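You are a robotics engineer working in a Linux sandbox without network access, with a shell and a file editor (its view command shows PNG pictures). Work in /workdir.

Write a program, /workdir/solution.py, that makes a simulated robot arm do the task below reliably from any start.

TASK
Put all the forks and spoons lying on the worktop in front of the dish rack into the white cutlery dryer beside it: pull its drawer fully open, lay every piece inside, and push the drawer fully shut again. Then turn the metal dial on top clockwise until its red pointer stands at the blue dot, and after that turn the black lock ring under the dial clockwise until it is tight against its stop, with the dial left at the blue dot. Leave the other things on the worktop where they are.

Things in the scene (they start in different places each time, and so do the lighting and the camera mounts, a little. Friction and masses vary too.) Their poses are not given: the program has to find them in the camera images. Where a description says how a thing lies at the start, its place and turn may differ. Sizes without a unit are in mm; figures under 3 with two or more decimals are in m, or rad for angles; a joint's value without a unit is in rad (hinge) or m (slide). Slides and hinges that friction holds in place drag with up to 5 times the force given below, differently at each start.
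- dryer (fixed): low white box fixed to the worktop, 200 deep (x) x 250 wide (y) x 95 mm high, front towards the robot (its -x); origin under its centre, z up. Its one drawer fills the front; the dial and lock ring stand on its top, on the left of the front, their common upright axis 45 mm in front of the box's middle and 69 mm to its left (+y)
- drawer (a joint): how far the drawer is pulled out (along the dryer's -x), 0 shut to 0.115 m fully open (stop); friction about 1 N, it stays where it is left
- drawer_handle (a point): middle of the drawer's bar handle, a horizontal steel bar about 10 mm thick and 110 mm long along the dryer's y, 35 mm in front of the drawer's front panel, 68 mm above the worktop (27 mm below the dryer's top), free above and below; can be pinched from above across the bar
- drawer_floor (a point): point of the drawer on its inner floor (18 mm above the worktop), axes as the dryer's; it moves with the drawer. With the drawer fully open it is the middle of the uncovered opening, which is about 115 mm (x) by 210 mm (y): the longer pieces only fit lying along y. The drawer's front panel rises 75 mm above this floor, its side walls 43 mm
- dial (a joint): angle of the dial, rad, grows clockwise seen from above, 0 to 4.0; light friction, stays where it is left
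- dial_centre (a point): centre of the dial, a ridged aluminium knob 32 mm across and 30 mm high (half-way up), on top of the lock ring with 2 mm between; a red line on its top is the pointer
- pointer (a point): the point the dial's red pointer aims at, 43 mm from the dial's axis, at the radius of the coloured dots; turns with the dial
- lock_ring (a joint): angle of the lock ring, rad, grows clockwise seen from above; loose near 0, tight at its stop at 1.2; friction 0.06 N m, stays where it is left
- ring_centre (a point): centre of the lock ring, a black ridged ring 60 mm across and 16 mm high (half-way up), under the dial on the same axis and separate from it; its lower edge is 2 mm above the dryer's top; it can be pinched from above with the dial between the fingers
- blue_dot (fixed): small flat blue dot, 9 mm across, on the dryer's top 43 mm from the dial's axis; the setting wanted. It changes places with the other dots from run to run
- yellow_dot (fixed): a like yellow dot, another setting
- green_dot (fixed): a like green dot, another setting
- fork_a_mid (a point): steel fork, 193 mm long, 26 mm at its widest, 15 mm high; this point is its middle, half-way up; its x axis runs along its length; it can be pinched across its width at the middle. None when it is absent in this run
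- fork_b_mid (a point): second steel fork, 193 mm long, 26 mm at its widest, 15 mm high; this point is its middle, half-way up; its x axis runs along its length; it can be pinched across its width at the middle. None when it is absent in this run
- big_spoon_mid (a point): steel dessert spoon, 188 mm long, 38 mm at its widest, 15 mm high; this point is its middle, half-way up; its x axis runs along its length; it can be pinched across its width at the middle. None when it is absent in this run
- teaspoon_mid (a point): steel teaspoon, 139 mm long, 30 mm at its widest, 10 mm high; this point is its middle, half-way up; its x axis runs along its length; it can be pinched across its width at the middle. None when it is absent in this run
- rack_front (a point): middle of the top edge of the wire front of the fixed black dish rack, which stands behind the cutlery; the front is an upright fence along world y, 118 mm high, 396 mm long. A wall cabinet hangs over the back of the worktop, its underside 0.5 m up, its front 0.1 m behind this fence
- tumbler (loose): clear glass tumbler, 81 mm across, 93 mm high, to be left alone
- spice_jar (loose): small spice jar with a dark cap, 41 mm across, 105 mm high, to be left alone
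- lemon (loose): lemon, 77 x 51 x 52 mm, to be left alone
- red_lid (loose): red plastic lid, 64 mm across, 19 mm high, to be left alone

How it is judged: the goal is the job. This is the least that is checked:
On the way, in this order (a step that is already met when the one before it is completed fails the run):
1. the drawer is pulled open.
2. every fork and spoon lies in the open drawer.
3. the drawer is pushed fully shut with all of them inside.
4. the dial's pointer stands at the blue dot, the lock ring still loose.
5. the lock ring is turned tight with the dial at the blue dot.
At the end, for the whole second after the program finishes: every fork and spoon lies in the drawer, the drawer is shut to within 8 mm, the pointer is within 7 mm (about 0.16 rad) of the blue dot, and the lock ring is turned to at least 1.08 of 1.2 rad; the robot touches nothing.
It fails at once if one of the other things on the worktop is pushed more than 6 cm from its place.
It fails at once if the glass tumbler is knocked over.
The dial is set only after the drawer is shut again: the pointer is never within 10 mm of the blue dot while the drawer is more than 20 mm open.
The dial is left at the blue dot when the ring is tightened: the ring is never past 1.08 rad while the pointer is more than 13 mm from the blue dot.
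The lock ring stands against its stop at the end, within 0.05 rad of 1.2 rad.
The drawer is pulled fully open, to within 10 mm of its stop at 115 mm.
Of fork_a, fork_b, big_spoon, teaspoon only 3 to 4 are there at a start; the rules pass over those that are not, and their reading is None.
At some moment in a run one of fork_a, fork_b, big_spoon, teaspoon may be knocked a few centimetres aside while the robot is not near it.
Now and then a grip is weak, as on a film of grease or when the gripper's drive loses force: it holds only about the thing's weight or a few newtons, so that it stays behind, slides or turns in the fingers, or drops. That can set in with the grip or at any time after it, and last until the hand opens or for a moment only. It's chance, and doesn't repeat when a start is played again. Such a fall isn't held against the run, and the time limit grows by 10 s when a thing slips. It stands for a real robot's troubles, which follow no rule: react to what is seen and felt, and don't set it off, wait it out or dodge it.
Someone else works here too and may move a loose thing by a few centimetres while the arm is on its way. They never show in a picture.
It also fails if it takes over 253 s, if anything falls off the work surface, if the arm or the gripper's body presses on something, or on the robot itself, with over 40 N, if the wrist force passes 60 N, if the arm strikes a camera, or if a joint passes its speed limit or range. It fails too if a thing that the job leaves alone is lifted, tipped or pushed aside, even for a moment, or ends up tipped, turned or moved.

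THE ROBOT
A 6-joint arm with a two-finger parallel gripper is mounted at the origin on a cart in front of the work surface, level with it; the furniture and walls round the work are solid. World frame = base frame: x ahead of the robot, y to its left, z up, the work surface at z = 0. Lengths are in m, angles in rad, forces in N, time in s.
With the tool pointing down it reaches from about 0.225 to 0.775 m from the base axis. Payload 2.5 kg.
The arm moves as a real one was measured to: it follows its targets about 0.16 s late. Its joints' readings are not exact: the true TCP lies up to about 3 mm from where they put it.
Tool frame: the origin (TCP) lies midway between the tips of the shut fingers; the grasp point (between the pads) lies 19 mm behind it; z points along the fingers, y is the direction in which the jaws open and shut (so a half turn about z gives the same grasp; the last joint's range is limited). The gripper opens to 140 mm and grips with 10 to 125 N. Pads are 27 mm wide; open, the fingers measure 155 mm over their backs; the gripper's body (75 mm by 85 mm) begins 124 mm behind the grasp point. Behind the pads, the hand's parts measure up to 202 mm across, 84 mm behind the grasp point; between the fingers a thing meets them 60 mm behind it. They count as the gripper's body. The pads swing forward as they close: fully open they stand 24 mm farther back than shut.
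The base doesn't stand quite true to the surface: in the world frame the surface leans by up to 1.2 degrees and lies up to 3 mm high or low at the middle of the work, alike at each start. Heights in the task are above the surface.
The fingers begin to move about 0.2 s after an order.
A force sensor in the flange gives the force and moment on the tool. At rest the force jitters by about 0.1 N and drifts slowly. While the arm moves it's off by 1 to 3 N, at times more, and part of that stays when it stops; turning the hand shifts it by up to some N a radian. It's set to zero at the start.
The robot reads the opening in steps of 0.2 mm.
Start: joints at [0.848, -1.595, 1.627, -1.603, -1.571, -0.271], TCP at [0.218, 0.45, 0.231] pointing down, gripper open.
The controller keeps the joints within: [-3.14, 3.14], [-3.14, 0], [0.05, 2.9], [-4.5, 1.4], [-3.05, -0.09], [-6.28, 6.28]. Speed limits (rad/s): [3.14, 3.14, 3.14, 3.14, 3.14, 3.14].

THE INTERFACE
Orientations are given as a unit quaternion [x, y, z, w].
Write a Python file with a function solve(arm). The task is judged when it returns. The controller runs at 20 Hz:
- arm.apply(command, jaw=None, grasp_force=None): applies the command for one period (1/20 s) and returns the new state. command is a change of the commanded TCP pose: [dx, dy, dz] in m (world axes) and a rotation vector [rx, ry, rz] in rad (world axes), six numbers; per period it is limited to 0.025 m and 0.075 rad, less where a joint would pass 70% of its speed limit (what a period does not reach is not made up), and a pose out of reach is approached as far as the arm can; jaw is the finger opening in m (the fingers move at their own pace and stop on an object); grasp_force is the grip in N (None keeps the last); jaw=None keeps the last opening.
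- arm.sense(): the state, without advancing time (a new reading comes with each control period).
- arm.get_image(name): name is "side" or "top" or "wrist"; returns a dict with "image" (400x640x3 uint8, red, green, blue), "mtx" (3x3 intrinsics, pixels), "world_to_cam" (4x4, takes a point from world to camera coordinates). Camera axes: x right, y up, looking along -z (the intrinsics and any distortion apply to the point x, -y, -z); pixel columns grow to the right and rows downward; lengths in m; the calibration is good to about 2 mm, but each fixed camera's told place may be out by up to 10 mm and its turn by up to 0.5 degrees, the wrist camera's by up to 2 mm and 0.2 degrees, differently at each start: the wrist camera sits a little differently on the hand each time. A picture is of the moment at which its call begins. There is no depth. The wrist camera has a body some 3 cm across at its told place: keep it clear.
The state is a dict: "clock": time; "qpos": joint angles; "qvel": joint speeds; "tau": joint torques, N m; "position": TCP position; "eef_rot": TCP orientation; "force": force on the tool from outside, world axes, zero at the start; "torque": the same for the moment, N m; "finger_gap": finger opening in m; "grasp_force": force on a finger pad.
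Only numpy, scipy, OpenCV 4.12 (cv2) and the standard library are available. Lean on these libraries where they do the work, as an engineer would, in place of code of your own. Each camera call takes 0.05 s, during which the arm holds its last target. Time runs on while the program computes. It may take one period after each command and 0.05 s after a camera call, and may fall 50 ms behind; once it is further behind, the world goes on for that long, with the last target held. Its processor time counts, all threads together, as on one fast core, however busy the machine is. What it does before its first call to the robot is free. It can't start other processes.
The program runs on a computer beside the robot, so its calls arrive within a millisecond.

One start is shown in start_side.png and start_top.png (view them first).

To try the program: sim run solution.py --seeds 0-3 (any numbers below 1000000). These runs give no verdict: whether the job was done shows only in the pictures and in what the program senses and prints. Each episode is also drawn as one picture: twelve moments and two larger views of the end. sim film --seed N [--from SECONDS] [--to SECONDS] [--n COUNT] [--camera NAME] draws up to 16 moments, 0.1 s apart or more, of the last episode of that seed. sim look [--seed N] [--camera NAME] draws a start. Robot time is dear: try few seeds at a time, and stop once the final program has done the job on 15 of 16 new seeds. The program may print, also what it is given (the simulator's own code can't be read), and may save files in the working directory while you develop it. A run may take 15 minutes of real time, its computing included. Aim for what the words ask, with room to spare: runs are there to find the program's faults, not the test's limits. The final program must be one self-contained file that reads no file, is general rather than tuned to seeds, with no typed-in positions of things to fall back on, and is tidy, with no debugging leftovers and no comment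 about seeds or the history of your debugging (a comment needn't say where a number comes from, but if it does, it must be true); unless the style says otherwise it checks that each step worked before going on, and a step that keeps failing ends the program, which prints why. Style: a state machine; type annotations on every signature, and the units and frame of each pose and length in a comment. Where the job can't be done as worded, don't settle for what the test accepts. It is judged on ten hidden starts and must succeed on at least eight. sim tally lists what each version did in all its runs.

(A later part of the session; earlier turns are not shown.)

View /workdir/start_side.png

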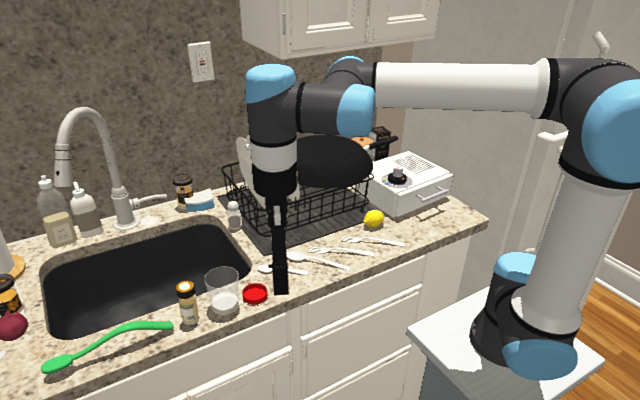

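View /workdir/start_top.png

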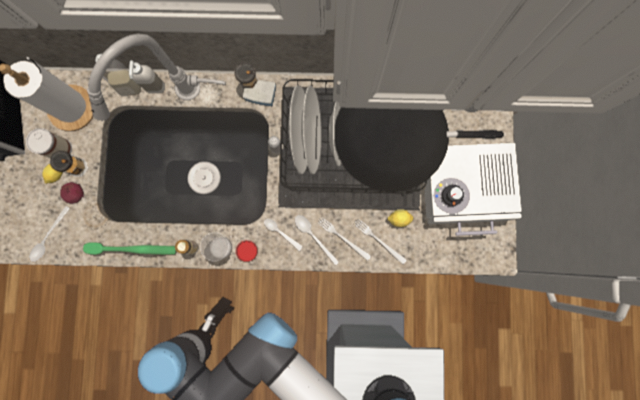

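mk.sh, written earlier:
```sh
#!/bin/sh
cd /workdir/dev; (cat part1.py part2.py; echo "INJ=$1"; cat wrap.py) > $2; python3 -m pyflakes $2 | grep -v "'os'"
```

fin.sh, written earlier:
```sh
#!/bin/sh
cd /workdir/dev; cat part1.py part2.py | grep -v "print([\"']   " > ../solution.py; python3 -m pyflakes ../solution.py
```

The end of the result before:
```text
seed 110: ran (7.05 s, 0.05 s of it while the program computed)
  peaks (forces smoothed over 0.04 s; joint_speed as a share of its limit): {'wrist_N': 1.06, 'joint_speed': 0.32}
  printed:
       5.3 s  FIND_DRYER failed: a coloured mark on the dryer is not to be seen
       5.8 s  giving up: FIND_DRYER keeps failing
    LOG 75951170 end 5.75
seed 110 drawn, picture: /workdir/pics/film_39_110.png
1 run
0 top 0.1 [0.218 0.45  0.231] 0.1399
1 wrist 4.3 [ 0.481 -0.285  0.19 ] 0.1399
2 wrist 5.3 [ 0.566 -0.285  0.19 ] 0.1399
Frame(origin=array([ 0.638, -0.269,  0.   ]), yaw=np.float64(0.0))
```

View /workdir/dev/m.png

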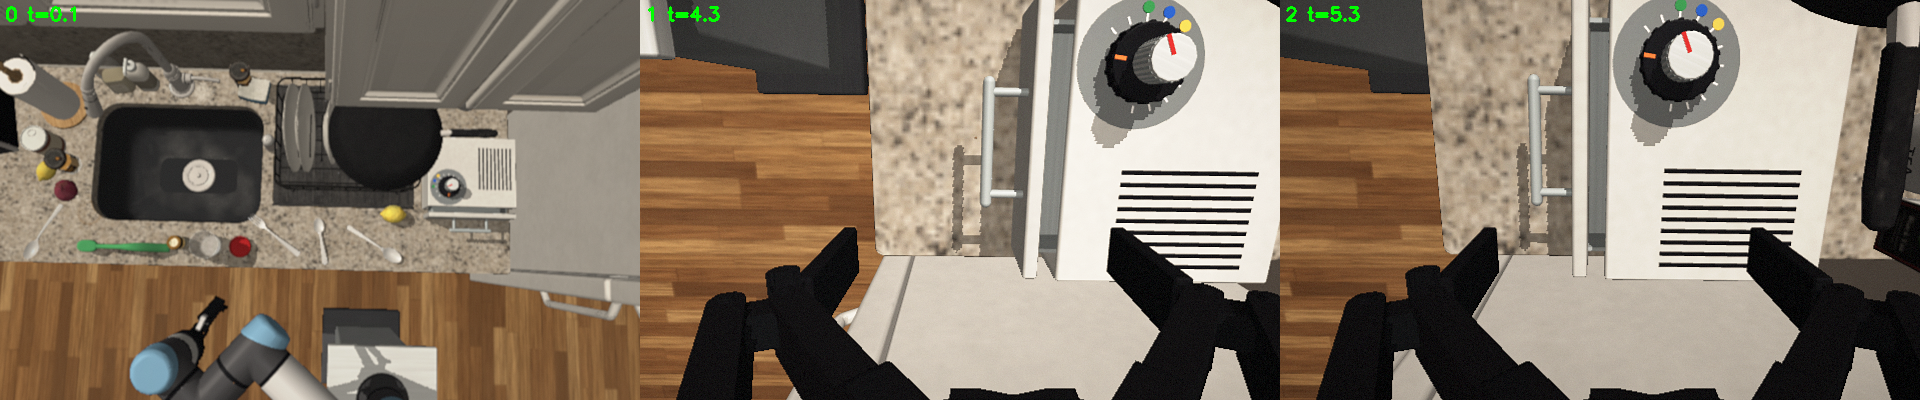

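```bash
cd /workdir/dev && cat part1.py
```

```bash
cd /workdir/dev && cat part2.py | head -420; cat t10.py t2.py fin.sh mk.sh
```

```text
"""Load the cutlery into the dryer, shut its drawer, set the dial and tighten the lock ring.

Lengths are in m, angles in rad, forces in N, moments in N m and times in s.
Frames:
  world  robot base: x ahead, y left, z up.
  dryer  origin on the worktop under the box's centre, drawer towards -x, z up.
  piece  origin at the middle of a fork or spoon, x from handle to head, z up.
  tool   origin at the TCP, z along the fingers, jaws along y, wrist camera on the +x side.
The tool always points down. A "yaw" is the direction of a frame's x axis about world z.
"""
from __future__ import annotations

from collections import Counter
from contextlib import suppress
from dataclasses import dataclass, replace
from enum import Enum, auto
from functools import cache, cached_property
from itertools import product
from typing import Any, Callable, Sequence

import cv2
import numpy as np
from scipy.optimize import differential_evolution, least_squares
from scipy.spatial import KDTree
from scipy.spatial.distance import cdist
from scipy.spatial.transform import Rotation

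Array = np.ndarray
Vector = Sequence[float] | np.ndarray
Colour = tuple[tuple[int, int, int], tuple[int, int, int]]

cv2.setNumThreads(1)

# The dryer [m, dryer frame].
BOX_HALF = (0.100, 0.125)
BOX_TOP = 0.095
DIAL_AXIS = (-0.045, 0.069)
DOT_RADIUS = 0.043
RING_TOP = 0.113
DIAL_TOP = 0.145
VENT_X = (-0.0504, 0.067)                       # front and back end of the vent slots
VENT_Y = -0.0192 - 0.0109 * np.arange(9)        # centre lines of the vent slots
PANEL_X = (-0.115, -0.103)                      # outer and inner face of the shut front panel
PANEL_TOP = 0.093
HANDLE_X, HANDLE_Z, HANDLE_RADIUS = -0.150, 0.068, 0.005   # bar of the shut drawer
TRAVEL = 0.115
FLOOR_Z = 0.018
WALL_TOP = 0.061
WALL_Y = 0.105                                  # inner faces of the drawer's side walls
OPENING_X = -0.159                              # middle of the uncovered opening
RING_STOP = 1.2                                 # [rad] clockwise from the dryer's front

FENCE_TOP = 0.118                               # [m] height of the rack's front
MAT_LIP = 0.038                                 # [m] the rack's mat reaches this far before its fence

# The hand [m, tool frame].
PAD_HALF, FINGER_THICK = 0.0135, 0.0075
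KNUCKLE_HALF, KNUCKLE_OUT = 0.020, 0.036        # along x, and along y beyond the pad's face
KNUCKLE_UP = 0.060                              # the fingers are slim for this far from their tips
CAMERA_AHEAD, CAMERA_ASIDE = 0.076, -0.013      # x and y of the wrist camera
SIGHT_AHEAD = 0.126                             # x up to which it sees a piece in the fingers
WIDE = 0.14                                     # jaw opening that leaves the view free
PINCH_YAW = 1.3                                 # [rad, world] middle of the half turn of yaws used

# Colours as OpenCV HSV ranges (hue 0 to 180; a negative hue wraps round).
BLUE = ((98, 100, 45), (125, 255, 255))
GREEN = ((50, 60, 45), (85, 255, 255))
YELLOW = ((20, 70, 50), (38, 255, 255))
LEMON = ((21, 130, 60), (38, 255, 255))
RED = ((-8, 110, 45), (6, 255, 255))
ORANGE = ((7, 120, 55), (24, 255, 255))
DOT_COLOURS = (BLUE, GREEN, YELLOW)


class StepFailed(Exception):
    """A step did not have the effect it should; the message says what was found instead."""


def wrap(angle: float, period: float = 2 * np.pi) -> float:
    """The angle [rad] brought within half a period of zero."""
    return (angle + period / 2) % period - period / 2


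def heading(yaw: float) -> Array:
    """Horizontal unit vector [world] at a yaw [rad]."""
    return np.array([np.cos(yaw), np.sin(yaw), 0.0])


def up(height: float) -> Array:
    """Upward offset [m, world]."""
    return np.array([0.0, 0.0, height])


def at_height(point: Vector, z: float) -> Array:
    """The point [m, world] moved vertically to the height z [m, world]."""
    return np.array([point[0], point[1], z])


@dataclass(frozen=True)
class Frame:
    """An upright frame."""

    origin: Array   # [m, world]
    yaw: float      # [rad, world]

    @cached_property
    def axes(self) -> Array:
        return Rotation.from_euler("z", self.yaw).as_matrix()

    def world(self, points: Vector) -> Array:
        """Points [m, this frame] in the world frame."""
        return np.asarray(points) @ self.axes.T + self.origin

    def local(self, points: Vector) -> Array:
        """Points [m, world] in this frame."""
        return (np.asarray(points) - self.origin) @ self.axes


# ---------------------------------------------------------------------------- pictures

class View:
    """One calibrated picture."""

    def __init__(self, shot: dict[str, Any]) -> None:
        self.image = np.asarray(shot["image"])
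        world_to_cam = np.asarray(shot["world_to_cam"])
        self.matrix = np.asarray(shot["mtx"]) @ np.diag([1.0, -1.0, -1.0]) @ world_to_cam[:3]
        self.clear = np.zeros(self.image.shape[:2], np.float32)     # 1 where the worktop may show
        self.clear[1:-1, 1:-1] = 1.0

    def project(self, points: Array) -> Array:
        """Pixels (column, row) of points [m, world]."""
        scaled = points @ self.matrix[:, :3].T + self.matrix[:, 3]
        return scaled[..., :2] / scaled[..., 2:]

    def sample(self, picture: Array, points: Array) -> Array:
        """Values of a per-pixel map at a 2-D array of points [m, world]."""
        return cv2.remap(picture, self.project(points).astype(np.float32), None,
                         cv2.INTER_LINEAR, borderMode=cv2.BORDER_REPLICATE)

    def hide(self, corners: Array) -> None:
        """Mark the pixels covered by the convex solid with these corners [m, world]."""
        hull = cv2.convexHull(np.rint(self.project(corners)).astype(np.int32))
        cv2.fillConvexPoly(self.clear, hull, 0.0)

    def hue_at(self, points: Array) -> Array:
        """Median hue over a 2-D array of points [m, world]."""
        return np.median(self.sample(self.hue, points), axis=(0, 1))

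    @cached_property
    def logs(self) -> Array:
        """Logarithm of the colours, in which a shadow is about a constant offset."""
        return np.log(cv2.GaussianBlur(self.image.astype(np.float32), (0, 0), 0.7) + 20.0)

    @cached_property
    def neutral(self) -> Array:
        """High on steel and low on the warm stone of the worktop, in light or shade."""
        return -5.0 * np.clip(self.logs[..., 0] - self.logs[..., 2], -0.05, 0.45)

    @cached_property
    def steel(self) -> Array:
        """High where a pixel is bright and neutral, unlike the stone or the dark mat."""
        return self.logs[..., 1] + self.neutral

    @cached_property
    def dark(self) -> Array:
        """High on a piece that is in the hand's shadow while the worktop behind it is lit."""
        return -2.0 * self.logs[..., 1]

    @cached_property
    def hue(self) -> Array:
        """The logarithms less their mean: the colour without its brightness."""
        return cv2.GaussianBlur(self.logs - self.logs.mean(axis=2, keepdims=True), (0, 0), 0.7)


def plane_grid(frame: Frame, x: Vector, y: Vector, z: float, step: float) -> Array:
    """Points [m, world] of a level grid, rows along x; ranges, z and step [m] are in `frame`."""
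    xs, ys = np.meshgrid(np.arange(*x, step), np.arange(*y, step), indexing="ij")
    return frame.world(np.dstack([xs, ys, np.full_like(xs, z)]))


def colour_mask(view: View, grid: Array, colour: Colour) -> Array:
    """Non-zero where the grid [m, world] shows a colour."""
    hsv = cv2.cvtColor(view.sample(view.image, grid), cv2.COLOR_RGB2HSV).astype(np.int16)
    hsv[..., 0] -= 180 * (hsv[..., 0] > 160).astype(np.int16)
    return cv2.inRange(hsv, *colour)


def colour_patch(view: View, grid: Array, colour: Colour, least: int) -> Array:
    """Grid points [m, world] of the largest patch of a colour, of at least `least` points."""
    count, labels, stats, _ = cv2.connectedComponentsWithStats(colour_mask(view, grid, colour))
    if count < 2 or stats[1:, cv2.CC_STAT_AREA].max() < least:
        raise StepFailed("a coloured mark on the dryer is not to be seen")
    return grid[labels == 1 + np.argmax(stats[1:, cv2.CC_STAT_AREA])]


def maximise(score: Callable[[Array], Array], reach: Vector, rounds: int) -> tuple[Array, float]:
    """The best parameters within `reach` of zero, and their score; `score` rates rows at once."""
    best = differential_evolution(
        lambda unit: -score(unit.T * reach), [(-1.0, 1.0)] * len(reach), x0=np.zeros(len(reach)),
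        maxiter=rounds, popsize=16, tol=1e-3, recombination=0.9, polish=False, vectorized=True,
        updating="deferred", rng=0)
    return best.x * reach, -float(best.fun)


def posed(poses: Array, points: Array) -> Array:
    """Body points [m] in the world, per row (x, y, z [m], yaw, rise of the x axis, roll [rad])."""
    turns = Rotation.from_euler("ZYX", poses[:, 3:] * [1.0, -1.0, 1.0]).as_matrix()
    return points @ turns.transpose(0, 2, 1) + poses[:, None, :3]


# ---------------------------------------------------------------------------- seeing the dryer

def spot_dryer(top: View) -> Frame:
    """Rough pose of the dryer: the best match of its top within the arm's reach."""
    step, half = 0.003, (0.111, 0.135)
    grid = plane_grid(Frame(np.zeros(3), 0.0), (0.2, 0.95), (-0.8, 0.8), BOX_TOP, step)
    steel = top.sample(top.steel, grid)
    grey = np.exp(np.minimum(steel - np.percentile(steel, 98), 0.0)).astype(np.float32)
    fits = []
    for yaw in np.radians(np.arange(-21, 22, 3)):
        patch = plane_grid(Frame(np.zeros(3), -yaw), (-half[0], half[0]), (-half[1], half[1]), 0, step)
        x, y = patch[..., 0], patch[..., 1]
        from_dial = np.hypot(x - DIAL_AXIS[0], y - DIAL_AXIS[1])
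        vent = (x > VENT_X[0]) & (x < VENT_X[1]) & (y > VENT_Y[-1]) & (y < VENT_Y[0])
        beyond = (abs(x) > BOX_HALF[0]) | (abs(y) > BOX_HALF[1])
        look = np.select([from_dial < 0.032, from_dial < 0.051, vent, beyond],
                         [0.35, 0.7, 0.75, 0.35], 1.0).astype(np.float32)
        error, _, (column, row), _ = cv2.minMaxLoc(cv2.matchTemplate(grey, look, cv2.TM_SQDIFF))
        fits.append((np.sqrt(error / look.size), yaw, grid[row, column] + [*half, -BOX_TOP]))
    error, yaw, origin = min(fits)
    if error > 0.35:
        raise StepFailed("the top camera does not show the dryer")
    return Frame(origin, yaw)


def dial_grid(dryer: Frame, radius: float, z: float) -> Array:
    """Fine grid [m, world] round the dial's axis; radius and height z [m] in the dryer frame."""
    x, y = DIAL_AXIS
    return plane_grid(dryer, (x - radius, x + radius), (y - radius, y + radius), z, 0.0004)


def measure_dryer(views: Sequence[View], rough: Frame) -> tuple[Frame, Array]:
    """The dryer's exact pose and its dots' mean place [m, dryer], from two wrist views."""
    grid = dial_grid(rough, 0.068, BOX_TOP)
    dots = []
    for colour in DOT_COLOURS:
        pixels = [v.project(colour_patch(v, grid, colour, 100).mean(axis=0)) for v in views]
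        point = cv2.triangulatePoints(views[0].matrix, views[1].matrix, *pixels)[:, 0]
        dots.append(point[:3] / point[3])
    dots = np.array(dots)
    axis = least_squares(lambda c: np.linalg.norm(dots[:, :2] - c, axis=1) - DOT_RADIUS,
                         rough.world([*DIAL_AXIS, 0.0])[:2]).x
    axis = at_height(axis, dots[:, 2].mean() - BOX_TOP)

    xs, ys = np.meshgrid(np.linspace(VENT_X[0] + 0.002, VENT_X[1] - 0.002, 8), VENT_Y)
    slots = np.column_stack([xs.ravel() - DIAL_AXIS[0], ys.ravel() - DIAL_AXIS[1],
                             np.full(xs.size, BOX_TOP)])
    beside = np.array([0.0, (VENT_Y[0] - VENT_Y[1]) / 2, 0.0])

    def darkness(turns: Array) -> Array:
        poses = np.column_stack([np.tile(axis, (len(turns), 1)), turns, np.zeros((len(turns), 2))])
        total = 0.0
        for view in views:
            left, on, right = (view.sample(view.logs[..., 1], posed(poses, slots + side * beside))
                               for side in (1, 0, -1))
            total = total + np.mean(np.minimum(left, right) - on, axis=1)
        return total / len(views)

    turns = rough.yaw + np.arange(-0.2, 0.2, 0.002)[:, None]
    contrast = darkness(turns)
    if contrast.max() < 0.4 or abs(axis[2]) > 0.02:
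        raise StepFailed("the dryer's dots and vent slots do not fit its known shape")
    yaw = float(turns[contrast > 0.8 * contrast.max()].mean())
    dryer = Frame(Frame(axis, yaw).world([-DIAL_AXIS[0], -DIAL_AXIS[1], 0.0]), yaw)
    return dryer, dryer.local(dots.mean(axis=0))


def measure_drawer(view: View, dryer: Frame) -> float:
    """How far [m] the drawer is out, from the edges of its handle and its front panel."""
    openings = np.arange(-0.008, TRAVEL + 0.01, 0.0005)

    def band(x: float, z: float, half_length: float) -> Array:
        xs, ys = np.meshgrid(x - openings, np.linspace(-half_length, half_length, 40),
                             indexing="ij")
        return view.sample(view.steel, dryer.world(np.dstack([xs, ys, np.full_like(xs, z)])))

    def edge(x: float, inward: float, z: float, half_length: float) -> Array:
        step = band(x + 0.002 * inward, z, half_length) - band(x - 0.002 * inward, z, half_length)
        return np.tanh(step / 0.6).mean(axis=1)

    score = (edge(HANDLE_X - HANDLE_RADIUS, 1, HANDLE_Z, 0.035)
             + edge(HANDLE_X + HANDLE_RADIUS, -1, HANDLE_Z, 0.035)
             + edge(PANEL_X[0], 1, PANEL_TOP, 0.09)) / 3
    if score.max() < 0.45:
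        raise StepFailed("the drawer's handle is not to be seen")
    peak = (score > score.max() - 0.1) & (abs(openings - openings[score.argmax()]) < 0.004)
    return float(openings[peak].mean())


def hide_dryer(view: View, dryer: Frame) -> View:
    """The view with the box, its open drawer and the handle marked as hiding the worktop."""
    for x, y, z in (((-0.103, 0.103), 0.127, (0.0, BOX_TOP)),
                    ((PANEL_X[1] - TRAVEL, -0.1), WALL_Y + 0.007, (0.01, WALL_TOP)),
                    (np.subtract(PANEL_X, TRAVEL) + (-0.002, 0.002), 0.124, (0.01, PANEL_TOP)),
                    ((HANDLE_X - TRAVEL - 0.008, PANEL_X[0] - TRAVEL), 0.058, (0.06, 0.076))):
        view.hide(dryer.world(list(product(x, (-y, y), z))))
    return view


def changes(view: View, before: View, grid: Array) -> Array:
    """Where on a grid [m, world] two views from the same pose differ, apart from exposure."""
    now, then = (cv2.GaussianBlur(v.image.astype(np.float32), (0, 0), 1.2) for v in (view, before))
    gain = np.median((now[::4, ::4] + 1.0) / (then[::4, ::4] + 1.0), axis=(0, 1))
    then = before.sample(then, grid) * gain
    change = view.sample(now, grid) - then
    shade = change.mean(axis=2)
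    return (abs(shade) > 3.0 + 0.12 * then.mean(axis=2)) | (np.ptp(change, axis=2) > 4.5)


def crossed_wall(view: View, before: View, dryer: Frame) -> float | None:
    """y [m, dryer] of a side wall of the open drawer whose upper edge something now covers."""
    for y in (WALL_Y, -WALL_Y):
        xs, zs = np.meshgrid(OPENING_X + np.arange(-0.05, 0.052, 0.001),
< truncated lines 325-395 >
... - 0.5) * self.length
        y = np.interp(share, self.stations, self.widths) / 2000
        slope = np.gradient(y, x)
        side = np.column_stack([x, y, 0 * x])
        normal = np.column_stack([-slope, 1 + 0 * x, 0 * x]) / np.hypot(slope, 1)[:, None]
        ends = np.array([[end * self.length / 2, across, 0.0]
                         for end in (-1, 1) for across in (-0.003, -0.0025, 0.0025, 0.003)])
        mirror = [1.0, -1.0, 1.0]
        points = np.vstack([side, side * mirror, ends])
        points[:, 2] = np.interp(points[:, 0] / self.length + 0.5, ARCH_STATIONS, self.arch) / 1000
        return points, np.vstack([normal, normal * mirror, np.sign(ends) * [1.0, 0.0, 0.0]])


ARCH_STATIONS = (0, 0.25, 0.5, 0.62, 0.72, 0.85, 1)
SHAPES = (
    Shape("fork", 0.193, 0.015, (0, 0.04, 0.5, 0.62, 0.67, 0.695, 0.725, 0.77, 0.97, 1),
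          (15, 17, 7, 5.2, 7, 11, 20, 25, 20, 19), (-6, -1, 6.5, 5.5, -2, -6, -1)),
    Shape("dessert spoon", 0.188, 0.015,
          (0, 0.04, 0.58, 0.64, 0.67, 0.71, 0.75, 0.82, 0.92, 0.96, 1),
          (12, 13.5, 5.5, 6.5, 11, 25, 33, 38, 33, 26, 8), (-6, -1, 6, 5.5, 2, 1, 2)),
    Shape("teaspoon", 0.139, 0.010, (0, 0.04, 0.58, 0.66, 0.71, 0.76, 0.83, 0.92, 0.96, 1),
          (13, 15.5, 7, 8, 18, 26, 29.5, 25, 20, 7), (-4, 0, 4, 3, 1, 1, 2)),
)


@dataclass(frozen=True)
class Piece:
    """A fork or spoon as seen."""

    shape: Shape
    middle: Array       # [m, world]
    yaw: float          # [rad, world] from handle to head
    rise: float = 0.0   # [rad] of the head above the level
    roll: float = 0.0   # [rad] about its length; a dropped piece may lie on its side or back
    score: float = 0.0  # how well the outline fits the pictures, 1 at best

    @property
    def pose(self) -> Array:
        return np.array([*self.middle, self.yaw, self.rise, self.roll])

    def spine(self, count: int = 15) -> Array:
        """Points [m, world] along the piece from the handle's end to the head's."""
        along = np.outer(np.linspace(-0.5, 0.5, count), [self.shape.length, 0.0, 0.0])
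        return posed(self.pose[None], along)[0]

    def footprint(self) -> Array:
        """Points [m, world] along the middle and both sides of the piece's convex hull."""
        x = np.linspace(-0.5, 0.5, 40) * self.shape.length
        points = [np.column_stack([x, side * self.shape.girth(x), 0 * x]) for side in (-0.5, 0, 0.5)]
        return posed(self.pose[None], np.vstack(points))[0]

    def coincides(self, other: Piece) -> bool:
        """Whether two fits are of the same thing."""
        gaps = cdist(self.spine()[:, :2], other.spine(60)[:, :2]).min(axis=1)
        return bool(np.mean(gaps < 0.006) > 0.4)


UPRIGHT, TUMBLED = (0.0,), (0.0, 1.0, -1.0)     # [rad] rolls to look for

# Gives the maps of a view that may be high on a piece, which depends on what is behind it.
# The coarse search adds up the first two; the fine fit takes the best of all at each point.
Maps = Callable[[View], Sequence[Array]]


def on_worktop(view: View) -> Sequence[Array]:
    return (view.steel,)


def in_hand(view: View) -> Sequence[Array]:
    return view.steel, view.neutral, view.dark


def at_drawer(steel_hue: Array, floor_hue: Array) -> Maps:
    """Maps for the drawer, whose floor is as bright as steel but not quite of its hue."""
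    way = (steel_hue - floor_hue) / (np.linalg.norm(steel_hue - floor_hue) + 1e-6)

    @cache
    def maps(view: View) -> Sequence[Array]:
        return view.steel, view.hue @ (35.0 * way).astype(np.float32), view.dark

    return maps


def level_normals(poses: Array, normals: Array) -> Array:
    """An outline's normals [piece frame] in the world, per pose, laid level at their own length."""
    turned = (posed(poses, normals) - poses[:, None, :3]) * [1.0, 1.0, 0.0]
    lengths = np.linalg.norm(turned, axis=2, keepdims=True) + 1e-9
    return turned * np.linalg.norm(normals, axis=1, keepdims=True) / lengths


def outline_fit(view: View, maps: Maps, poses: Array, points: Array, normals: Array) -> Array:
    """Per pose, how clearly the view shows an edge along an outline [m, piece frame]; 1 at best."""
    edge = posed(poses, points)
    outward = level_normals(poses, normals)
    inside, outside = edge - 0.0015 * outward, edge + 0.002 * outward
    step = np.max([view.sample(m, inside) - view.sample(m, outside) for m in maps(view)], axis=0)
    seen = view.sample(view.clear, outside)
    weight = np.maximum((0.15 + 0.85 * seen).sum(axis=1), 0.65 * len(points))
    return (np.tanh(step / 0.35) * seen).sum(axis=1) / weight


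def refine(views: Sequence[View], piece: Piece, reach: Vector, rounds: int,
           maps: Maps = on_worktop, tool: Frame | None = None) -> Piece:
    """The best fit near a guess.

    `reach` bounds the change along and across the piece and in height [m], and in yaw, rise and
    roll [rad]. With the fingers close by, at `tool`, the part before them is fitted, more finely.
    """
    axes = Frame(piece.middle, piece.yaw).axes
    points, normals = piece.shape.outline
    if tool is not None:
        shown = tool.local(posed(piece.pose[None], points)[0])[:, 0] > 0.0
        counts = shown * np.where(abs(normals[:, 0]) == 1.0, 2, 1)
        points, normals = np.repeat(points, counts, axis=0), np.repeat(normals, counts, axis=0)
        points, normals = np.vstack([points, points]), np.vstack([normals, 0.4 * normals])

    def poses(steps: Array) -> Array:
        return piece.pose + np.hstack([steps[:, :3] @ axes.T, steps[:, 3:]])

    def score(steps: Array) -> Array:
        return np.mean([outline_fit(view, maps, poses(steps), points, normals) for view in views], axis=0)

    best, top_score = maximise(score, reach, rounds)
    pose = poses(best[None])[0]
    return Piece(piece.shape, pose[:3], *pose[3:], top_score)


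def guess_pieces(view: View, grid: Array, each: int, rolls: Sequence[float],
                 shapes: Sequence[Shape] = SHAPES, maps: Maps = on_worktop) -> list[Piece]:
    """The `each` best matches, per shape and roll [rad], to the edges on a level grid [m, world]."""
    along = grid[1, 0] - grid[0, 0]
    step, grid_yaw = np.linalg.norm(along), np.arctan2(along[1], along[0])
    slopes = 0.0
    for picture in maps(view)[:2]:
        slopes = slopes + np.array(np.gradient(cv2.GaussianBlur(view.sample(picture, grid), (0, 0), 0.6)))
    slopes *= view.sample(view.clear, grid) / np.sqrt((slopes ** 2).sum(axis=0) + 0.15 ** 2)
    border = int(0.1 / step) + 1
    slopes = np.pad(slopes, ((0, 0), (border, border), (border, border)))
    rows, columns = grid.shape[:2]
    guesses = []
    for shape, roll in product(shapes, rolls):
        rolled = np.array([[0.0, 0.0, 0.0, 0.0, 0.0, roll]])
        points = posed(rolled, shape.outline[0][::2])[0]
        normals = level_normals(rolled, shape.outline[1][::2])[0]
        best, best_turn = np.zeros((2, rows, columns), np.float32)
        for turn in np.radians(np.arange(0, 360, 3)):
            axes = Frame(np.zeros(3), turn).axes[:2].T
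            total = np.zeros_like(best)
            for (row, column), normal in zip(np.rint(points @ axes / step).astype(int) + border,
                                             normals @ axes / -len(points)):
                for slope, weight in zip(slopes, normal):
                    total = cv2.scaleAdd(slope[row:row + rows, column:column + columns], weight, total)
            best_turn[total > best] = turn
            best = np.maximum(best, total)
        peaks = np.argwhere((best > 0.25) & (best == cv2.dilate(best, np.ones((13, 13)))))
        for row, column in sorted(peaks, key=lambda peak: -best[tuple(peak)])[:each]:
            yaw = grid_yaw + float(best_turn[row, column])
            guesses.append(Piece(shape, grid[row, column], yaw, roll=roll))
    return guesses


def find_pieces(view: View, grid: Array, each: int, rolls: Sequence[float]) -> list[Piece]:
    """The pieces that lie on a level grid [m, world] at about one of the `rolls` [rad]."""
    found: list[Piece] = []
    guesses = guess_pieces(view, grid, each, rolls)
    for upright in (True, False):
        sure = [piece for piece in found if piece.score > 0.86]
        found += [refine([view], guess, (0.008, 0.006, 0.009, 0.06, 0.0, 0.0 if upright else 0.5),
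                         20 if upright else 30)
                  for guess in guesses
                  if (guess.roll == 0.0) == upright and not any(map(guess.coincides, sure))]
    kept: list[Piece] = []
    for fit in sorted(found, key=lambda piece: -piece.score):
        if fit.score > (0.78 if fit.roll else 0.72) and not any(map(fit.coincides, kept)):
            kept.append(fit)
    return kept


def find_leaning(views: Sequence[View], dryer: Frame, wall: float, shapes: Sequence[Shape],
                 maps: Maps) -> Piece | None:
    """The piece that lies over, or leans outside on, the side wall at y = `wall` [m, dryer]."""
    grid = plane_grid(dryer, (OPENING_X - 0.06, OPENING_X + 0.08), (wall - 0.15, wall + 0.15),
                      WALL_TOP - 0.01, 0.002)

    def leans(piece: Piece) -> bool:
        x, y, z = dryer.local(piece.spine(40)).T
        at_wall = (abs(y - wall) < 0.015) & (abs(x - OPENING_X) < 0.05)
        high = z > np.where(abs(y) > WALL_Y + 0.004, 0.03, WALL_TOP - 0.006)
        return bool(np.any(at_wall & high) and z.min() > -0.015 and np.ptp(y) > 0.7 * np.ptp(x))

    fits = [refine(views, guess, (0.05, 0.012, 0.035, 0.15, 0.9, 0.4), 40, maps)
            for guess in guess_pieces(views[0], grid, 3 // len(shapes) + 1, TUMBLED, shapes, maps)]
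    best = max(filter(leans, fits), key=lambda piece: piece.score, default=None)
    if best is None:
        return None
    best = refine(views, best, (0.02, 0.008, 0.015, 0.12, 0.25, 0.9), 90, maps)
    return best if best.score > 0.7 and leans(best) else None


def bystanders(view: View, grid: Array) -> Array:
    """Where on a grid [m, world] the lemon and the red lid are, as points at their tops' height."""
    points = []
    for colour, widest, top in ((LEMON, 0.022, 0.052), (RED, 0.015, 0.019)):
        level = grid + up(widest)
        patch = cv2.morphologyEx(colour_mask(view, level, colour), cv2.MORPH_OPEN, np.ones((3, 3)))
        points.append(grid[patch > 0] + up(top))
    return np.vstack(points)


def fence_line(view: View, grid: Array) -> float:
    """x [m, world] of the rack's fence: just behind the edge of the dark mat under the rack."""
    brightness = np.median(view.sample(view.logs[..., 1], grid), axis=1)
    half = len(brightness) // 2
    return float(grid[half + np.argmin(np.diff(brightness[half:])), 0, 0]) + MAT_LIP


# ---------------------------------------------------------------------------- planning a pinch

@dataclass(frozen=True)
class Around:
    """What is round a piece, as points [m, world] on the tops of things."""

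    low: Array      # other pieces and the drawer's wall: the fingers must not land on them
    spared: Array   # things to leave alone: nothing may touch them
    tall: Array     # fixed things that reach up to the knuckles


@dataclass(frozen=True)
class Pinch:
    """Where and how to bring the fingers down at a piece."""

    tool: Frame         # TCP over the piece's axis, at the piece's height
    ahead: float        # [m, tool x] of the piece's middle
    jaw: float          # [m] opening on the way down
    low_room: float     # [m] to spare between the fingers and low things
    high_room: float    # [m] to spare between the hand and the spared or tall things

    @property
    def clear(self) -> bool:
        return min(self.low_room, self.high_room) >= 0.0


def room(points: Array, half_x: float, y_from: float, y_to: float) -> float:
    """Distance [m] of the nearest point [m, tool frame] to a mirrored pair of rectangles."""
    dx = abs(points[:, 0]) - half_x
    dy = abs(abs(points[:, 1]) - (y_from + y_to) / 2) - (y_to - y_from) / 2
    return float(np.min(np.maximum(dx, dy), initial=1.0))


def pinch_yaw(piece: Piece) -> float:
    """The tool's yaw [rad, world] that puts the jaws across a piece."""
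    return wrap(piece.yaw - PINCH_YAW, np.pi) + PINCH_YAW


def pinch_at(piece: Piece, along: float, jaw: float, around: Around) -> Pinch:
    """The fingers, `jaw` [m] apart, at `along` [m, piece x]."""
    tool = Frame(posed(piece.pose[None], np.array([[along, 0.0, 0.0]]))[0, 0], pinch_yaw(piece))
    fingers = (PAD_HALF, jaw / 2, jaw / 2 + FINGER_THICK)
    knuckles = (KNUCKLE_HALF, 0.0, jaw / 2 + KNUCKLE_OUT)
    low, spared, tall = (tool.local(points) for points in (around.low, around.spared, around.tall))
    tips = -0.014   # [m] lowest that the fingertips go below the piece's axis
    return Pinch(tool, tool.local(piece.middle)[0], jaw, room(low, *fingers) - 0.001,
                 min(room(spared[spared[:, 2] > tips], *fingers) - 0.004,
                     room(tall, *fingers) - 0.006,
                     room(tall[tall[:, 2] > tips + KNUCKLE_UP], *knuckles) - 0.003))


def plan_pinch(piece: Piece, around: Around, bias: float = 0.0) -> Pinch:
    """The clear pinch nearest to `bias` [m, piece x], or else the least obstructed one."""
    rated = []
    for along, slack in product(np.arange(-0.3, 0.37, 0.03) * piece.shape.length, (0.010, 0.004)):
        girth = piece.shape.girth(along + np.linspace(-PAD_HALF, PAD_HALF, 5)).max()
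        pinch = pinch_at(piece, along, girth + slack + 0.006 * abs(np.sin(piece.roll)), around)
        merit = (min(pinch.low_room, 0.003) + min(pinch.high_room, 0.005)
                 - 0.1 * abs(along - bias) + 0.3 * slack)
        rated.append((pinch.clear, merit, pinch))
    return max(rated, key=lambda entry: entry[:2])[2]


def clearance(points: Array, things: Array) -> float:
    """Least level distance [m] between two sets of points [m, world]."""
    return float(KDTree(things[:, :2]).query(points[:, :2])[0].min()) if len(things) else 1.0


def plan_slide(piece: Piece, pinch: Pinch, around: Around, good: Callable[[Piece], bool]) -> Array | None:
    """The shortest slide [m, world] of a piece, hand and all, to where it is `good`.

    On the way neither comes nearer than is safe, or than it was, to spared or tall things.
    """
    along = -pinch.ahead * np.sign(np.cos(piece.yaw - pinch.tool.yaw))
    piece_room = min(clearance(piece.footprint(), around.spared), 0.005) - 0.0005
    hand_room = min(pinch.high_room, 0.0) - 0.0005
    ways = [heading(piece.yaw + turn) for turn in np.linspace(0, 2 * np.pi, 16, endpoint=False)]
    for distance in np.arange(0.0, 0.1, 0.005):
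        for way in list(ways):
            moved = replace(piece, middle=piece.middle + distance * way)
            if (clearance(moved.footprint(), around.spared) < piece_room
                    or pinch_at(moved, along, pinch.jaw, around).high_room < hand_room):
                ways = [other for other in ways if other is not way]
            elif good(moved):
                return distance * way
    return None
```

```text


# ---------------------------------------------------------------------------- moving

PERIOD = 0.05           # [s]
CRUISE_Z = 0.18         # [m, world] TCP height that clears everything
BUMP_FORCE = 20.0       # [N] a free move that meets this has hit something
SOFT_GRIP = 10.0        # [N] the least the gripper holds with
CREEP = 0.012           # [m/s] towards something hard that may be there
TOUCH = 0.007           # [m/s] onto something hard that is there


class Hand:
    """The downward-pointing tool: keeps the commanded pose and moves it, watching the force."""

    def __init__(self, arm: Any) -> None:
        self.arm = arm
        self.state = arm.sense()
        self.target = self.position.copy()      # [m, world] commanded TCP
        self.target_yaw = self.yaw              # [rad, world] commanded

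    @property
    def position(self) -> Array:
        """Measured TCP [m, world]."""
        return np.asarray(self.state["position"])

    @property
    def yaw(self) -> float:
        """Measured yaw [rad, world], within half a turn of +y."""
        axis = Rotation.from_quat(self.state["eef_rot"]).apply([1.0, 0.0, 0.0])
        return wrap(np.arctan2(axis[1], axis[0]) - np.pi / 2) + np.pi / 2

    @property
    def force(self) -> Array:
        """Force on the tool [N, world]."""
        return np.asarray(self.state["force"])

    @property
    def twist(self) -> float:
        """Moment on the tool about the vertical [N m]."""
        return float(self.state["torque"][2])

    @property
    def gap(self) -> float:
        """Measured jaw opening [m]."""
        return float(self.state["finger_gap"])

    def step(self, shift: Vector = (0.0, 0.0, 0.0), turn: float = 0.0, jaw: float | None = None,
             grip: float | None = None) -> None:
        """One period: shift [m, world] and turn [rad] the target; jaw [m], grip [N]."""
        self.state = self.arm.apply([*shift, 0.0, 0.0, turn], jaw=jaw, grasp_force=grip)
        self.target = self.target + shift
        self.target_yaw += turn

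    def settle(self) -> None:
        """Wait until the tool has caught up with its target."""
        for _ in range(20):
            if (np.linalg.norm(self.target - self.position) < 0.0004
                    and abs(self.target_yaw - self.yaw) < 0.002):
                return
            self.step()

    def halt(self) -> None:
        """Take the target back to where the tool is."""
        shift, turn = self.position - self.target, self.yaw - self.target_yaw
        count = int(max(np.linalg.norm(shift) / 0.02, abs(turn) / 0.06)) + 1
        for _ in range(count):
            self.step(shift / count, turn / count)

    def move(self, goal: Vector, yaw: float | None = None, jaw: float | None = None,
             speed: float = 0.3, limit: float = BUMP_FORCE, settle: bool = True) -> None:
        """Straight move to `goal` [m, world] and `yaw` [rad] at a peak `speed` [m/s]; jaw [m].

        Stops and fails if the force grows by more than `limit` [N].
        """
        shift = np.asarray(goal) - self.target
        turn = 0.0 if yaw is None else yaw - self.target_yaw
        length = np.linalg.norm(shift)
        duration = max(1.5 * length / speed, 2.0 * np.sqrt(length), 1.25 * abs(turn), PERIOD)
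        phase = np.linspace(0.0, 1.0, int(np.ceil(duration / PERIOD)) + 1)
        rest = np.linalg.norm(self.force)
        for share in np.diff(phase ** 2 * (3 - 2 * phase)):
            self.step(share * shift, share * turn, jaw)
            if np.linalg.norm(self.force) - rest > limit:
                self.halt()
                raise StepFailed("the hand met something on its way")
        if settle:
            self.settle()

    def rise(self, z: float = CRUISE_Z, speed: float = 0.3) -> None:
        """Go straight up to at least the height z [m, world] at a peak `speed` [m/s]."""
        if self.target[2] < z - 0.001:
            self.move(at_height(self.target, z), speed=speed, settle=False)

    def feel_down(self, lowest: float, speed: float, limit: float = 3.0) -> bool:
        """Sink at `speed` [m/s] to the height `lowest` [m, world]; True if `limit` [N] stops it."""
        rest = self.force[2]
        for _ in range(int(max(self.target[2] - lowest, 0.0) / speed / PERIOD) + 12):
            if self.position[2] < lowest + 0.001:
                break
            self.step(up(np.clip(lowest - self.target[2], -speed * PERIOD, 0.0)))
            if self.force[2] - rest > limit:
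                self.halt()
                return True
        return False

    def give(self, rest: Array) -> Array:
        """Shift [m, world] for one period that eases the force beyond `rest` [N, world]."""
        load = self.force - rest
        return np.clip(1e-5 * (load - np.clip(load, -4.0, 4.0)), -0.0004, 0.0004)

    def drag(self, shift: Array, press: float = 6.0) -> None:
        """Slide by `shift` [m, world] while pressing down with about `press` [N]."""
        count = int(np.linalg.norm(shift) / CREEP / PERIOD) + 1
        for index in range(-8, count):
            sink = np.clip(6e-6 * (press - self.force[2]), -0.0003, 0.0001)
            self.step(shift / count * (index >= 0) - up(sink))

    def set_jaw(self, jaw: float, grip: float | None = None) -> None:
        """Move the fingers to `jaw` [m] with `grip` [N], yielding, and wait until they stand."""
        rest, gaps = self.force, []
        for _ in range(60):
            self.step(self.give(rest) if grip else up(0.0), jaw=jaw, grip=grip)
            gaps.append(self.gap)
            if abs(self.gap - jaw) < 0.001 or (len(gaps) > 9 and np.ptp(gaps[-4:]) < 0.0003):
                return

    def pinch(self, grip: float, least: float, most: float, what: str) -> None:
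        """Close softly, then squeeze with `grip` [N]; the gap must be from `least` to `most` [m]."""
        rest = self.force
        self.set_jaw(0.0, SOFT_GRIP)
        for force in (*np.linspace(SOFT_GRIP, grip, 5), *[grip] * 5):
            if np.linalg.norm(self.force - rest) > 30.0:
                raise StepFailed(f"the fingers jammed on the {what}")
            self.step(self.give(rest), grip=force)
        if not least < self.gap < most:
            raise StepFailed(f"closing on the {what} left a gap of {self.gap * 1000:.0f} mm")

    def release(self) -> None:
        """Open the fingers gently, just enough to be free of what is between them."""
        rest, free = self.force, min(self.gap + 0.008, WIDE)
        for jaw in np.linspace(self.gap, free, 7):
            self.step(self.give(rest), jaw=jaw, grip=SOFT_GRIP)
        self.set_jaw(free, SOFT_GRIP)

    def look(self, camera: str = "wrist") -> View:
        return View(self.arm.get_image(camera))

    def look_from(self, above: Vector, yaw: float, z: float = CRUISE_Z, jaw: float = WIDE) -> View:
        """Wrist view with the camera over `above` and the TCP at height z [m, world]; jaw [m]."""
        self.rise(min(z, CRUISE_Z - 0.01))
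        offset = CAMERA_AHEAD * heading(yaw) + CAMERA_ASIDE * heading(yaw - np.pi / 2)
        self.move(at_height(np.asarray(above) - offset, z), yaw, jaw)
        for _ in range(12):
            if abs(self.gap - jaw) > 0.01:
                self.step()
        return self.look()


# ---------------------------------------------------------------------------- the job

LANES = (0.019, -0.019, 0.006, -0.006)  # [m, dryer x] from the opening's middle, one per piece
CARRY_Z = 0.108                         # [m, dryer] TCP height with a piece, above the box
BESIDE_Y = 0.245                        # [m, dryer] middle of a piece that waits beside the drawer
BIASES = (0.0, -0.015, 0.012)           # [m, piece x] places to pinch in one try after another
SURE = 0.8                              # an outline that fits this well is surely a piece
LEVEL = 0.15                            # [rad] a piece that rises less than this lies level
LIFT_OFF = 0.0020                       # [m] of the fingertips over the worktop in a pinch
LEAN = 0.021                            # greatest slope of the worktop in the world frame
HELD_GAP = 0.004                        # [m] fingers nearer than this hold nothing
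MOST_FAILURES = 5                       # of one step, before the program gives up


class Step(Enum):
    FIND_DRYER = auto()
    OPEN_DRAWER = auto()
    SURVEY = auto()
    PICK = auto()
    RESCUE = auto()
    CARRY = auto()
    SET_DOWN = auto()
    LAY = auto()
    CHECK_DRAWER = auto()
    SHUT_DRAWER = auto()
    SET_DIAL = auto()
    TIGHTEN_RING = auto()
    DONE = auto()


# Where the job goes on after a step has failed; any other step is simply tried again.
AFTER_FAILURE = {
    Step.PICK: Step.SURVEY,
    Step.RESCUE: Step.CHECK_DRAWER,
    Step.CARRY: Step.CHECK_DRAWER,
    Step.SET_DOWN: Step.SURVEY,
    Step.LAY: Step.CHECK_DRAWER,
}


class Job:
    """The state machine: one method per step, which returns the next step or raises StepFailed."""

    dryer: Frame            # as the wrist camera sees it
    felt: Frame             # the same, at the height the fingers find
    dots: Array             # [m, dryer] mean place of the coloured dots
    opening: float          # [m] of the drawer when last seen
    ground: Array           # [m, world] last point of the worktop whose height was felt
    fence: float            # [m, world x] of the rack's front
    piece: Piece            # the piece in hand, as it lay
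    ahead: float            # [m, tool x] of its middle
    grip_gap: float         # [m] jaw opening with it in hand
    steel_hue: Array        # of the cutlery in this light
    floor_hue: Array        # of the empty drawer's floor

    def __init__(self, arm: Any) -> None:
        self.hand = Hand(arm)
        self.failures: Counter[Step] = Counter()
        self.lying: list[Piece] = []            # on the worktop
        self.spared = np.empty((0, 3))          # [m, world] points of the things to leave alone
        self.upset = False                      # something went wrong since they were surveyed
        self.rolls = UPRIGHT                    # until a piece may have been dropped
        self.total = 0                          # pieces to stow
        self.stowed = 0
        self.last_drawer: View | None = None    # the open drawer with all in it counted
        self.arrived = False                    # a piece not yet counted has reached the drawer
        self.wall: float | None = None          # [m, dryer y] a side wall that looks crossed
        self.false_alarms = 0                   # searches of that wall which found nothing

    def run(self) -> None:
        step = Step.FIND_DRYER
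        while step is not Step.DONE:
            try:
                step = getattr(self, step.name.lower())()
            except StepFailed as failure:
                self.failures[step] += 1
                self.say(f"{step.name} failed: {failure}")
                if step in (Step.CARRY, Step.LAY) and self.hand.gap > HELD_GAP:
                    following = Step.SET_DOWN
                else:
                    following = AFTER_FAILURE.get(step, step)
                    self.back_off()
                if self.failures[step] >= MOST_FAILURES:
                    self.say(f"giving up: {step.name} keeps failing")
                    return
                step = following
        self.say(f"done: {self.stowed} pieces in the shut drawer, dial at blue, ring tight")

    def say(self, message: str) -> None:
        print(f"{self.hand.state['clock']:6.1f} s  {message}")

    def back_off(self) -> None:
        """Let go and rise, so that any step can start afresh."""
        self.upset, self.rolls = True, TUMBLED
        self.hand.release()
        with suppress(StepFailed):
            self.hand.rise(speed=0.15)

    @property
    def square(self) -> float:
        """Tool yaw [rad, world] at which the jaws close along the dryer's x."""
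        return self.dryer.yaw + np.pi / 2

    # ------------------------------------------------------------------ dryer and drawer

    def find_dryer(self) -> Step:
        """Locate the dryer by sight, and its height by touching its top."""
        hand = self.hand
        rough = spot_dryer(hand.look("top"))
        aside = 0.06 + 0.01 * self.failures[Step.FIND_DRYER]
        views = [hand.look_from(rough.world([x, aside, 0.0]), rough.yaw + np.pi / 2, 0.19)
                 for x in (-0.17, -0.085)]
        self.dryer, self.dots = measure_dryer(views, rough)
        self.opening = measure_drawer(views[0], self.dryer)
        spot = self.dryer.world([-0.08, -0.03, BOX_TOP])
        hand.move(spot + up(0.05), self.square, 0.02, settle=False)
        hand.set_jaw(0.02)
        hand.move(spot + up(0.010), speed=0.12)
        if not hand.feel_down(spot[2] - 0.014, TOUCH):
            raise StepFailed("the dryer's top is not where it was seen")
        self.felt = replace(self.dryer, origin=at_height(self.dryer.origin, hand.position[2] - BOX_TOP))
        self.ground = hand.position - up(BOX_TOP)
        hand.rise(spot[2] + 0.025)
        self.say(f"dryer at {np.round(self.felt.origin, 3)}, yaw {self.dryer.yaw:.3f}")
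        return Step.OPEN_DRAWER

    def see_drawer(self) -> View:
        """Look into the drawer, always from the same pose, and note how far it is out."""
        view = self.hand.look_from(self.dryer.world([OPENING_X, 0.03, 0.0]), self.square)
        self.opening = measure_drawer(view, self.dryer)
        return view

    def slide_drawer(self, goal: float) -> View:
        """Move the drawer by its handle against the stop at the opening `goal` [m], and look."""
        hand = self.hand
        if self.failures[Step.OPEN_DRAWER] or self.failures[Step.SHUT_DRAWER]:
            self.see_drawer()
        bar = self.felt.world([HANDLE_X - self.opening, 0.0, HANDLE_Z])
        hand.move(bar + up(0.05), self.square, 0.028, settle=False)
        hand.set_jaw(0.028)
        hand.move(bar + up(0.012), speed=0.12)
        if hand.feel_down(bar[2] - 0.012, 1.5 * CREEP):
            raise StepFailed("the fingers landed on the handle")
        rest = hand.force
        hand.pinch(25.0, 0.005, 0.016, "handle")
        way = heading(self.dryer.yaw) * (-1.0 if goal > 0 else 1.0)
        end, speed = self.felt.world([HANDLE_X - goal, 0.0, HANDLE_Z]), 0.0
        while (left := (end - hand.target) @ way) > -0.008:
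            if (rest - hand.force) @ way > 14.0 or not 0.005 < hand.gap < 0.018:
                break   # at the stop, or the fingers are losing the bar
            speed = min(speed + 0.01, 0.06, TOUCH + 2.0 * max(left - 0.003, 0.0))
            ease = hand.give(rest)
            hand.step(way * (speed * PERIOD - ease @ way) + ease)
        hand.halt()
        hand.set_jaw(0.028)
        view = self.see_drawer()
        self.say(f"drawer {self.opening * 1000:.0f} mm out")
        return view

    def open_drawer(self) -> Step:
        view = self.slide_drawer(TRAVEL)
        if self.opening < TRAVEL - 0.004:
            raise StepFailed("the drawer is not fully open")
        if self.last_drawer is not None:
            return Step.CHECK_DRAWER
        self.last_drawer, self.floor_hue = view, view.hue_at(floor_grid(self.dryer))
        return Step.SURVEY

    def shut_drawer(self) -> Step:
        self.slide_drawer(0.0)
        if self.opening > 0.003:
            raise StepFailed("the drawer is not fully shut")
        return Step.SET_DIAL

    # ------------------------------------------------------------------ cutlery

    def survey(self) -> Step:
        """Look over the worktop in front of the rack for the pieces still to be stowed."""
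        aside = 0.35 + 0.03 * (self.failures[Step.SURVEY] + self.failures[Step.PICK]) % 0.09
        spot = Frame(self.dryer.world([OPENING_X, 0.0, 0.0]) + [0.0, aside, 0.0], 0.0)
        view = hide_dryer(self.hand.look_from(spot.origin, 0.0, 0.25), self.dryer)
        grid = plane_grid(spot, (-0.15, 0.13), (-0.32, 0.38), 0.008, 0.002)
        expected = self.stowed < self.total or not self.total
        found = find_pieces(view, grid, 7, self.rolls if expected else UPRIGHT)
        self.lying, self.upset = [piece for piece in found if expected or piece.score > SURE], False
        if self.lying:
            self.steel_hue = view.hue_at(self.lying[0].spine()[None])
        self.spared = bystanders(view, grid)
        self.fence = fence_line(view, grid[:, 100:250])
        self.total = max(self.total, sum(piece.score > SURE for piece in self.lying))
        self.say(f"on the worktop: {', '.join(p.shape.name for p in self.lying) or 'nothing'}")
        if self.lying:
            return Step.PICK
        if not self.total:
            raise StepFailed("no cutlery is to be seen")
        return Step.SHUT_DRAWER if self.stowed >= self.total else Step.RESCUE

    def around(self, piece: Piece, pieces: Sequence[Piece], spared: Array) -> Around:
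        """What is round a piece, given the pieces and the spared points [m, world] that were seen."""
        def patch(frame: Frame, x: Vector, y: Vector, top: float) -> Array:
            return plane_grid(frame, x, y, top, 0.004).reshape(-1, 3)

        front = np.subtract(PANEL_X, TRAVEL)
        wall = patch(self.dryer, (front[1], -BOX_HALF[0]), (WALL_Y - 0.04, WALL_Y + 0.014), WALL_TOP)
        return Around(
            np.vstack([wall, *(other.footprint() for other in pieces if not other.coincides(piece))]),
            spared,
            np.vstack([patch(self.dryer, front + (0.0, 0.002), (-0.122, 0.123), PANEL_TOP),
                       patch(self.dryer, (-BOX_HALF[0], -0.07), (-0.123, 0.126), BOX_TOP),
                       patch(Frame(np.array([self.fence, self.dryer.origin[1], 0.0]), 0.0),
                             (0.0, 0.02), (0.15, 0.58), FENCE_TOP)]))

    def pick(self) -> Step:
        """Choose a piece, find it again from above, for it may have been moved, and take it."""
        self.lying.sort(key=lambda piece: (
            not plan_pinch(piece, self.around(piece, self.lying, self.spared)).clear, piece.middle[1]))
        tries = self.failures[Step.PICK]
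        piece = self.lying.pop(tries // 2 % len(self.lying))
        for _ in range(3):
            known, yaw = piece, pinch_yaw(piece)
            view = self.hand.look_from(known.middle + 0.025 * heading(yaw), yaw, CRUISE_Z + 0.01)
            grid = plane_grid(Frame(known.middle, yaw), (-0.17, 0.15), (-0.11, 0.11), 0.0, 0.002)
            found = find_pieces(hide_dryer(view, self.dryer), grid, 4, TUMBLED if known.roll else UPRIGHT)
            if not found:
                raise StepFailed(f"the {known.shape.name} is no longer where it was")
            piece = min(found, key=lambda fit: np.linalg.norm(fit.middle - known.middle))
            if np.linalg.norm(piece.middle - known.middle) < 0.025:
                break
        self.lying = [other for other in self.lying if not other.coincides(piece)]
        around = self.around(piece, found + self.lying, bystanders(view, grid))
        pinch = plan_pinch(piece, around, BIASES[tries % len(BIASES)])
        doubt = 0.002 + LEAN * np.linalg.norm((piece.middle - self.ground)[:2])
        highest, lowest = self.ground[2] + doubt, self.ground[2] - doubt - 0.002
        if not pinch.clear:
            self.drag_free(piece, around, highest)
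            raise StepFailed(f"the {piece.shape.name} had no room for the fingers and was drawn aside")
        if self.come_down(piece, pinch, highest, lowest):
            if self.hand.position[2] > highest + 0.002:
                raise StepFailed(f"a finger landed on something at the {piece.shape.name}")
            self.ground = self.hand.position
        self.take(pinch)
        self.draw_clear(piece, pinch, around)
        return Step.CARRY

    def rescue(self) -> Step:
        """Take a piece that has fallen onto a side wall of the drawer."""
        tries = self.failures[Step.RESCUE]
        wall, shapes = (WALL_Y, SHAPES) if self.wall is None else (self.wall, [self.piece.shape])
        views = [self.hand.look_from(self.dryer.world([OPENING_X + x, wall + 0.03 + 0.01 * tries, 0.0]),
                                     self.square, 0.22) for x in (0.0, -0.06, 0.05)]
        maps = at_drawer(self.steel_hue, self.floor_hue)
        piece = find_leaning(views, self.dryer, wall, shapes, maps)
        if piece is None:
            self.false_alarms += 1
            raise StepFailed("a piece is missing, and none is to be found on the drawer's wall")
        self.say(f"a {piece.shape.name} leans on the drawer's wall")
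        print("   lean", np.round(self.dryer.local(piece.middle), 3), np.round(piece.pose[3:], 2), round(piece.score, 2))
        around = replace(self.around(piece, [], self.spared), low=np.empty((0, 3)))
        pinch = plan_pinch(piece, around, BIASES[tries % len(BIASES)])
        if not pinch.clear:
            raise StepFailed(f"there is no room for the hand at the {piece.shape.name}")
src=open('part1.py').read().replace("    if score.max() < 0.45:","    LAST.append(round(float(score.max()),2))\n    if score.max() < 0.45:").replace("    if error > 0.35:","    LAST.append(round(float(error),2))\n    if error > 0.35:").replace("    if contrast.max() < 0.4 or","    LAST.append(round(float(contrast.max()),2))\n    if contrast.max() < 0.4 or")
exec(src); import glob,pickle
for f in glob.glob('logs/*'):
    LAST=[]; shots,_=pickle.load(open(f,'rb')); V=[View(s) for s in shots]; d,dots=measure_dryer(V[1:3],spot_dryer(V[0])); p=shots[3]['state']['position']
    o=[round(measure_drawer(V[i],d)*1000,1) for i,v in enumerate(shots) if i==1 or np.linalg.norm(v['state']['position']-p)<.002]
    print(f,LAST,o,np.round(read_dial(V[-1],d,dots),3) if abs(shots[-1]['state']['finger_gap']-.08)<.002 else '')
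from part1 import *
import pickle
top=pickle.load(open('p0.pkl','rb'))[1]['top']
for s in range(4,42):
    top['image']=cv2.imread(f'../pics/look_{s}.png')[...,::-1].copy()
    try: r=spot_dryer(View(top)); print(s,np.round(r.origin,3),round(r.yaw,2),end=' | ')
    except Exception as e: print(s,e)
shots,log=pickle.load(open('logs/5e6d07db.pkl','rb'))
d,dots=measure_dryer([View(shots[2]),View(shots[1])],spot_dryer(View(shots[0])))
V=[View(shots[i]) for i in (4,12,19,26,33)]
print(); print([(measure_drawer(b,d),crossed_wall(b,V[0],d),changed_area(b,a,d)) for a,b in zip(V,V[1:])])
print([read_dial(View(shots[i]),d,dots) for i in (1,2,36,37,38,39)])
for i in (6,7):
  v=hide_dryer(View(shots[i]),d); g=plane_grid(Frame(d.world([OPENING_X,0,0])+[0,.35,0],0), (-0.15, 0.13), (-0.32, 0.38), 0.008, 0.002)
  print([(p.shape.name,np.round(p.pose,3),round(p.score,2)) for p in find_pieces(v,g,8)],fence_line(v,g[:,100:250]))
#!/bin/sh
cd /workdir/dev; cat part1.py part2.py | grep -v "print([\"']   " > ../solution.py; python3 -m pyflakes ../solution.py
#!/bin/sh
cd /workdir/dev; (cat part1.py part2.py; echo "INJ=$1"; cat wrap.py) > $2; python3 -m pyflakes $2 | grep -v "'os'"
```

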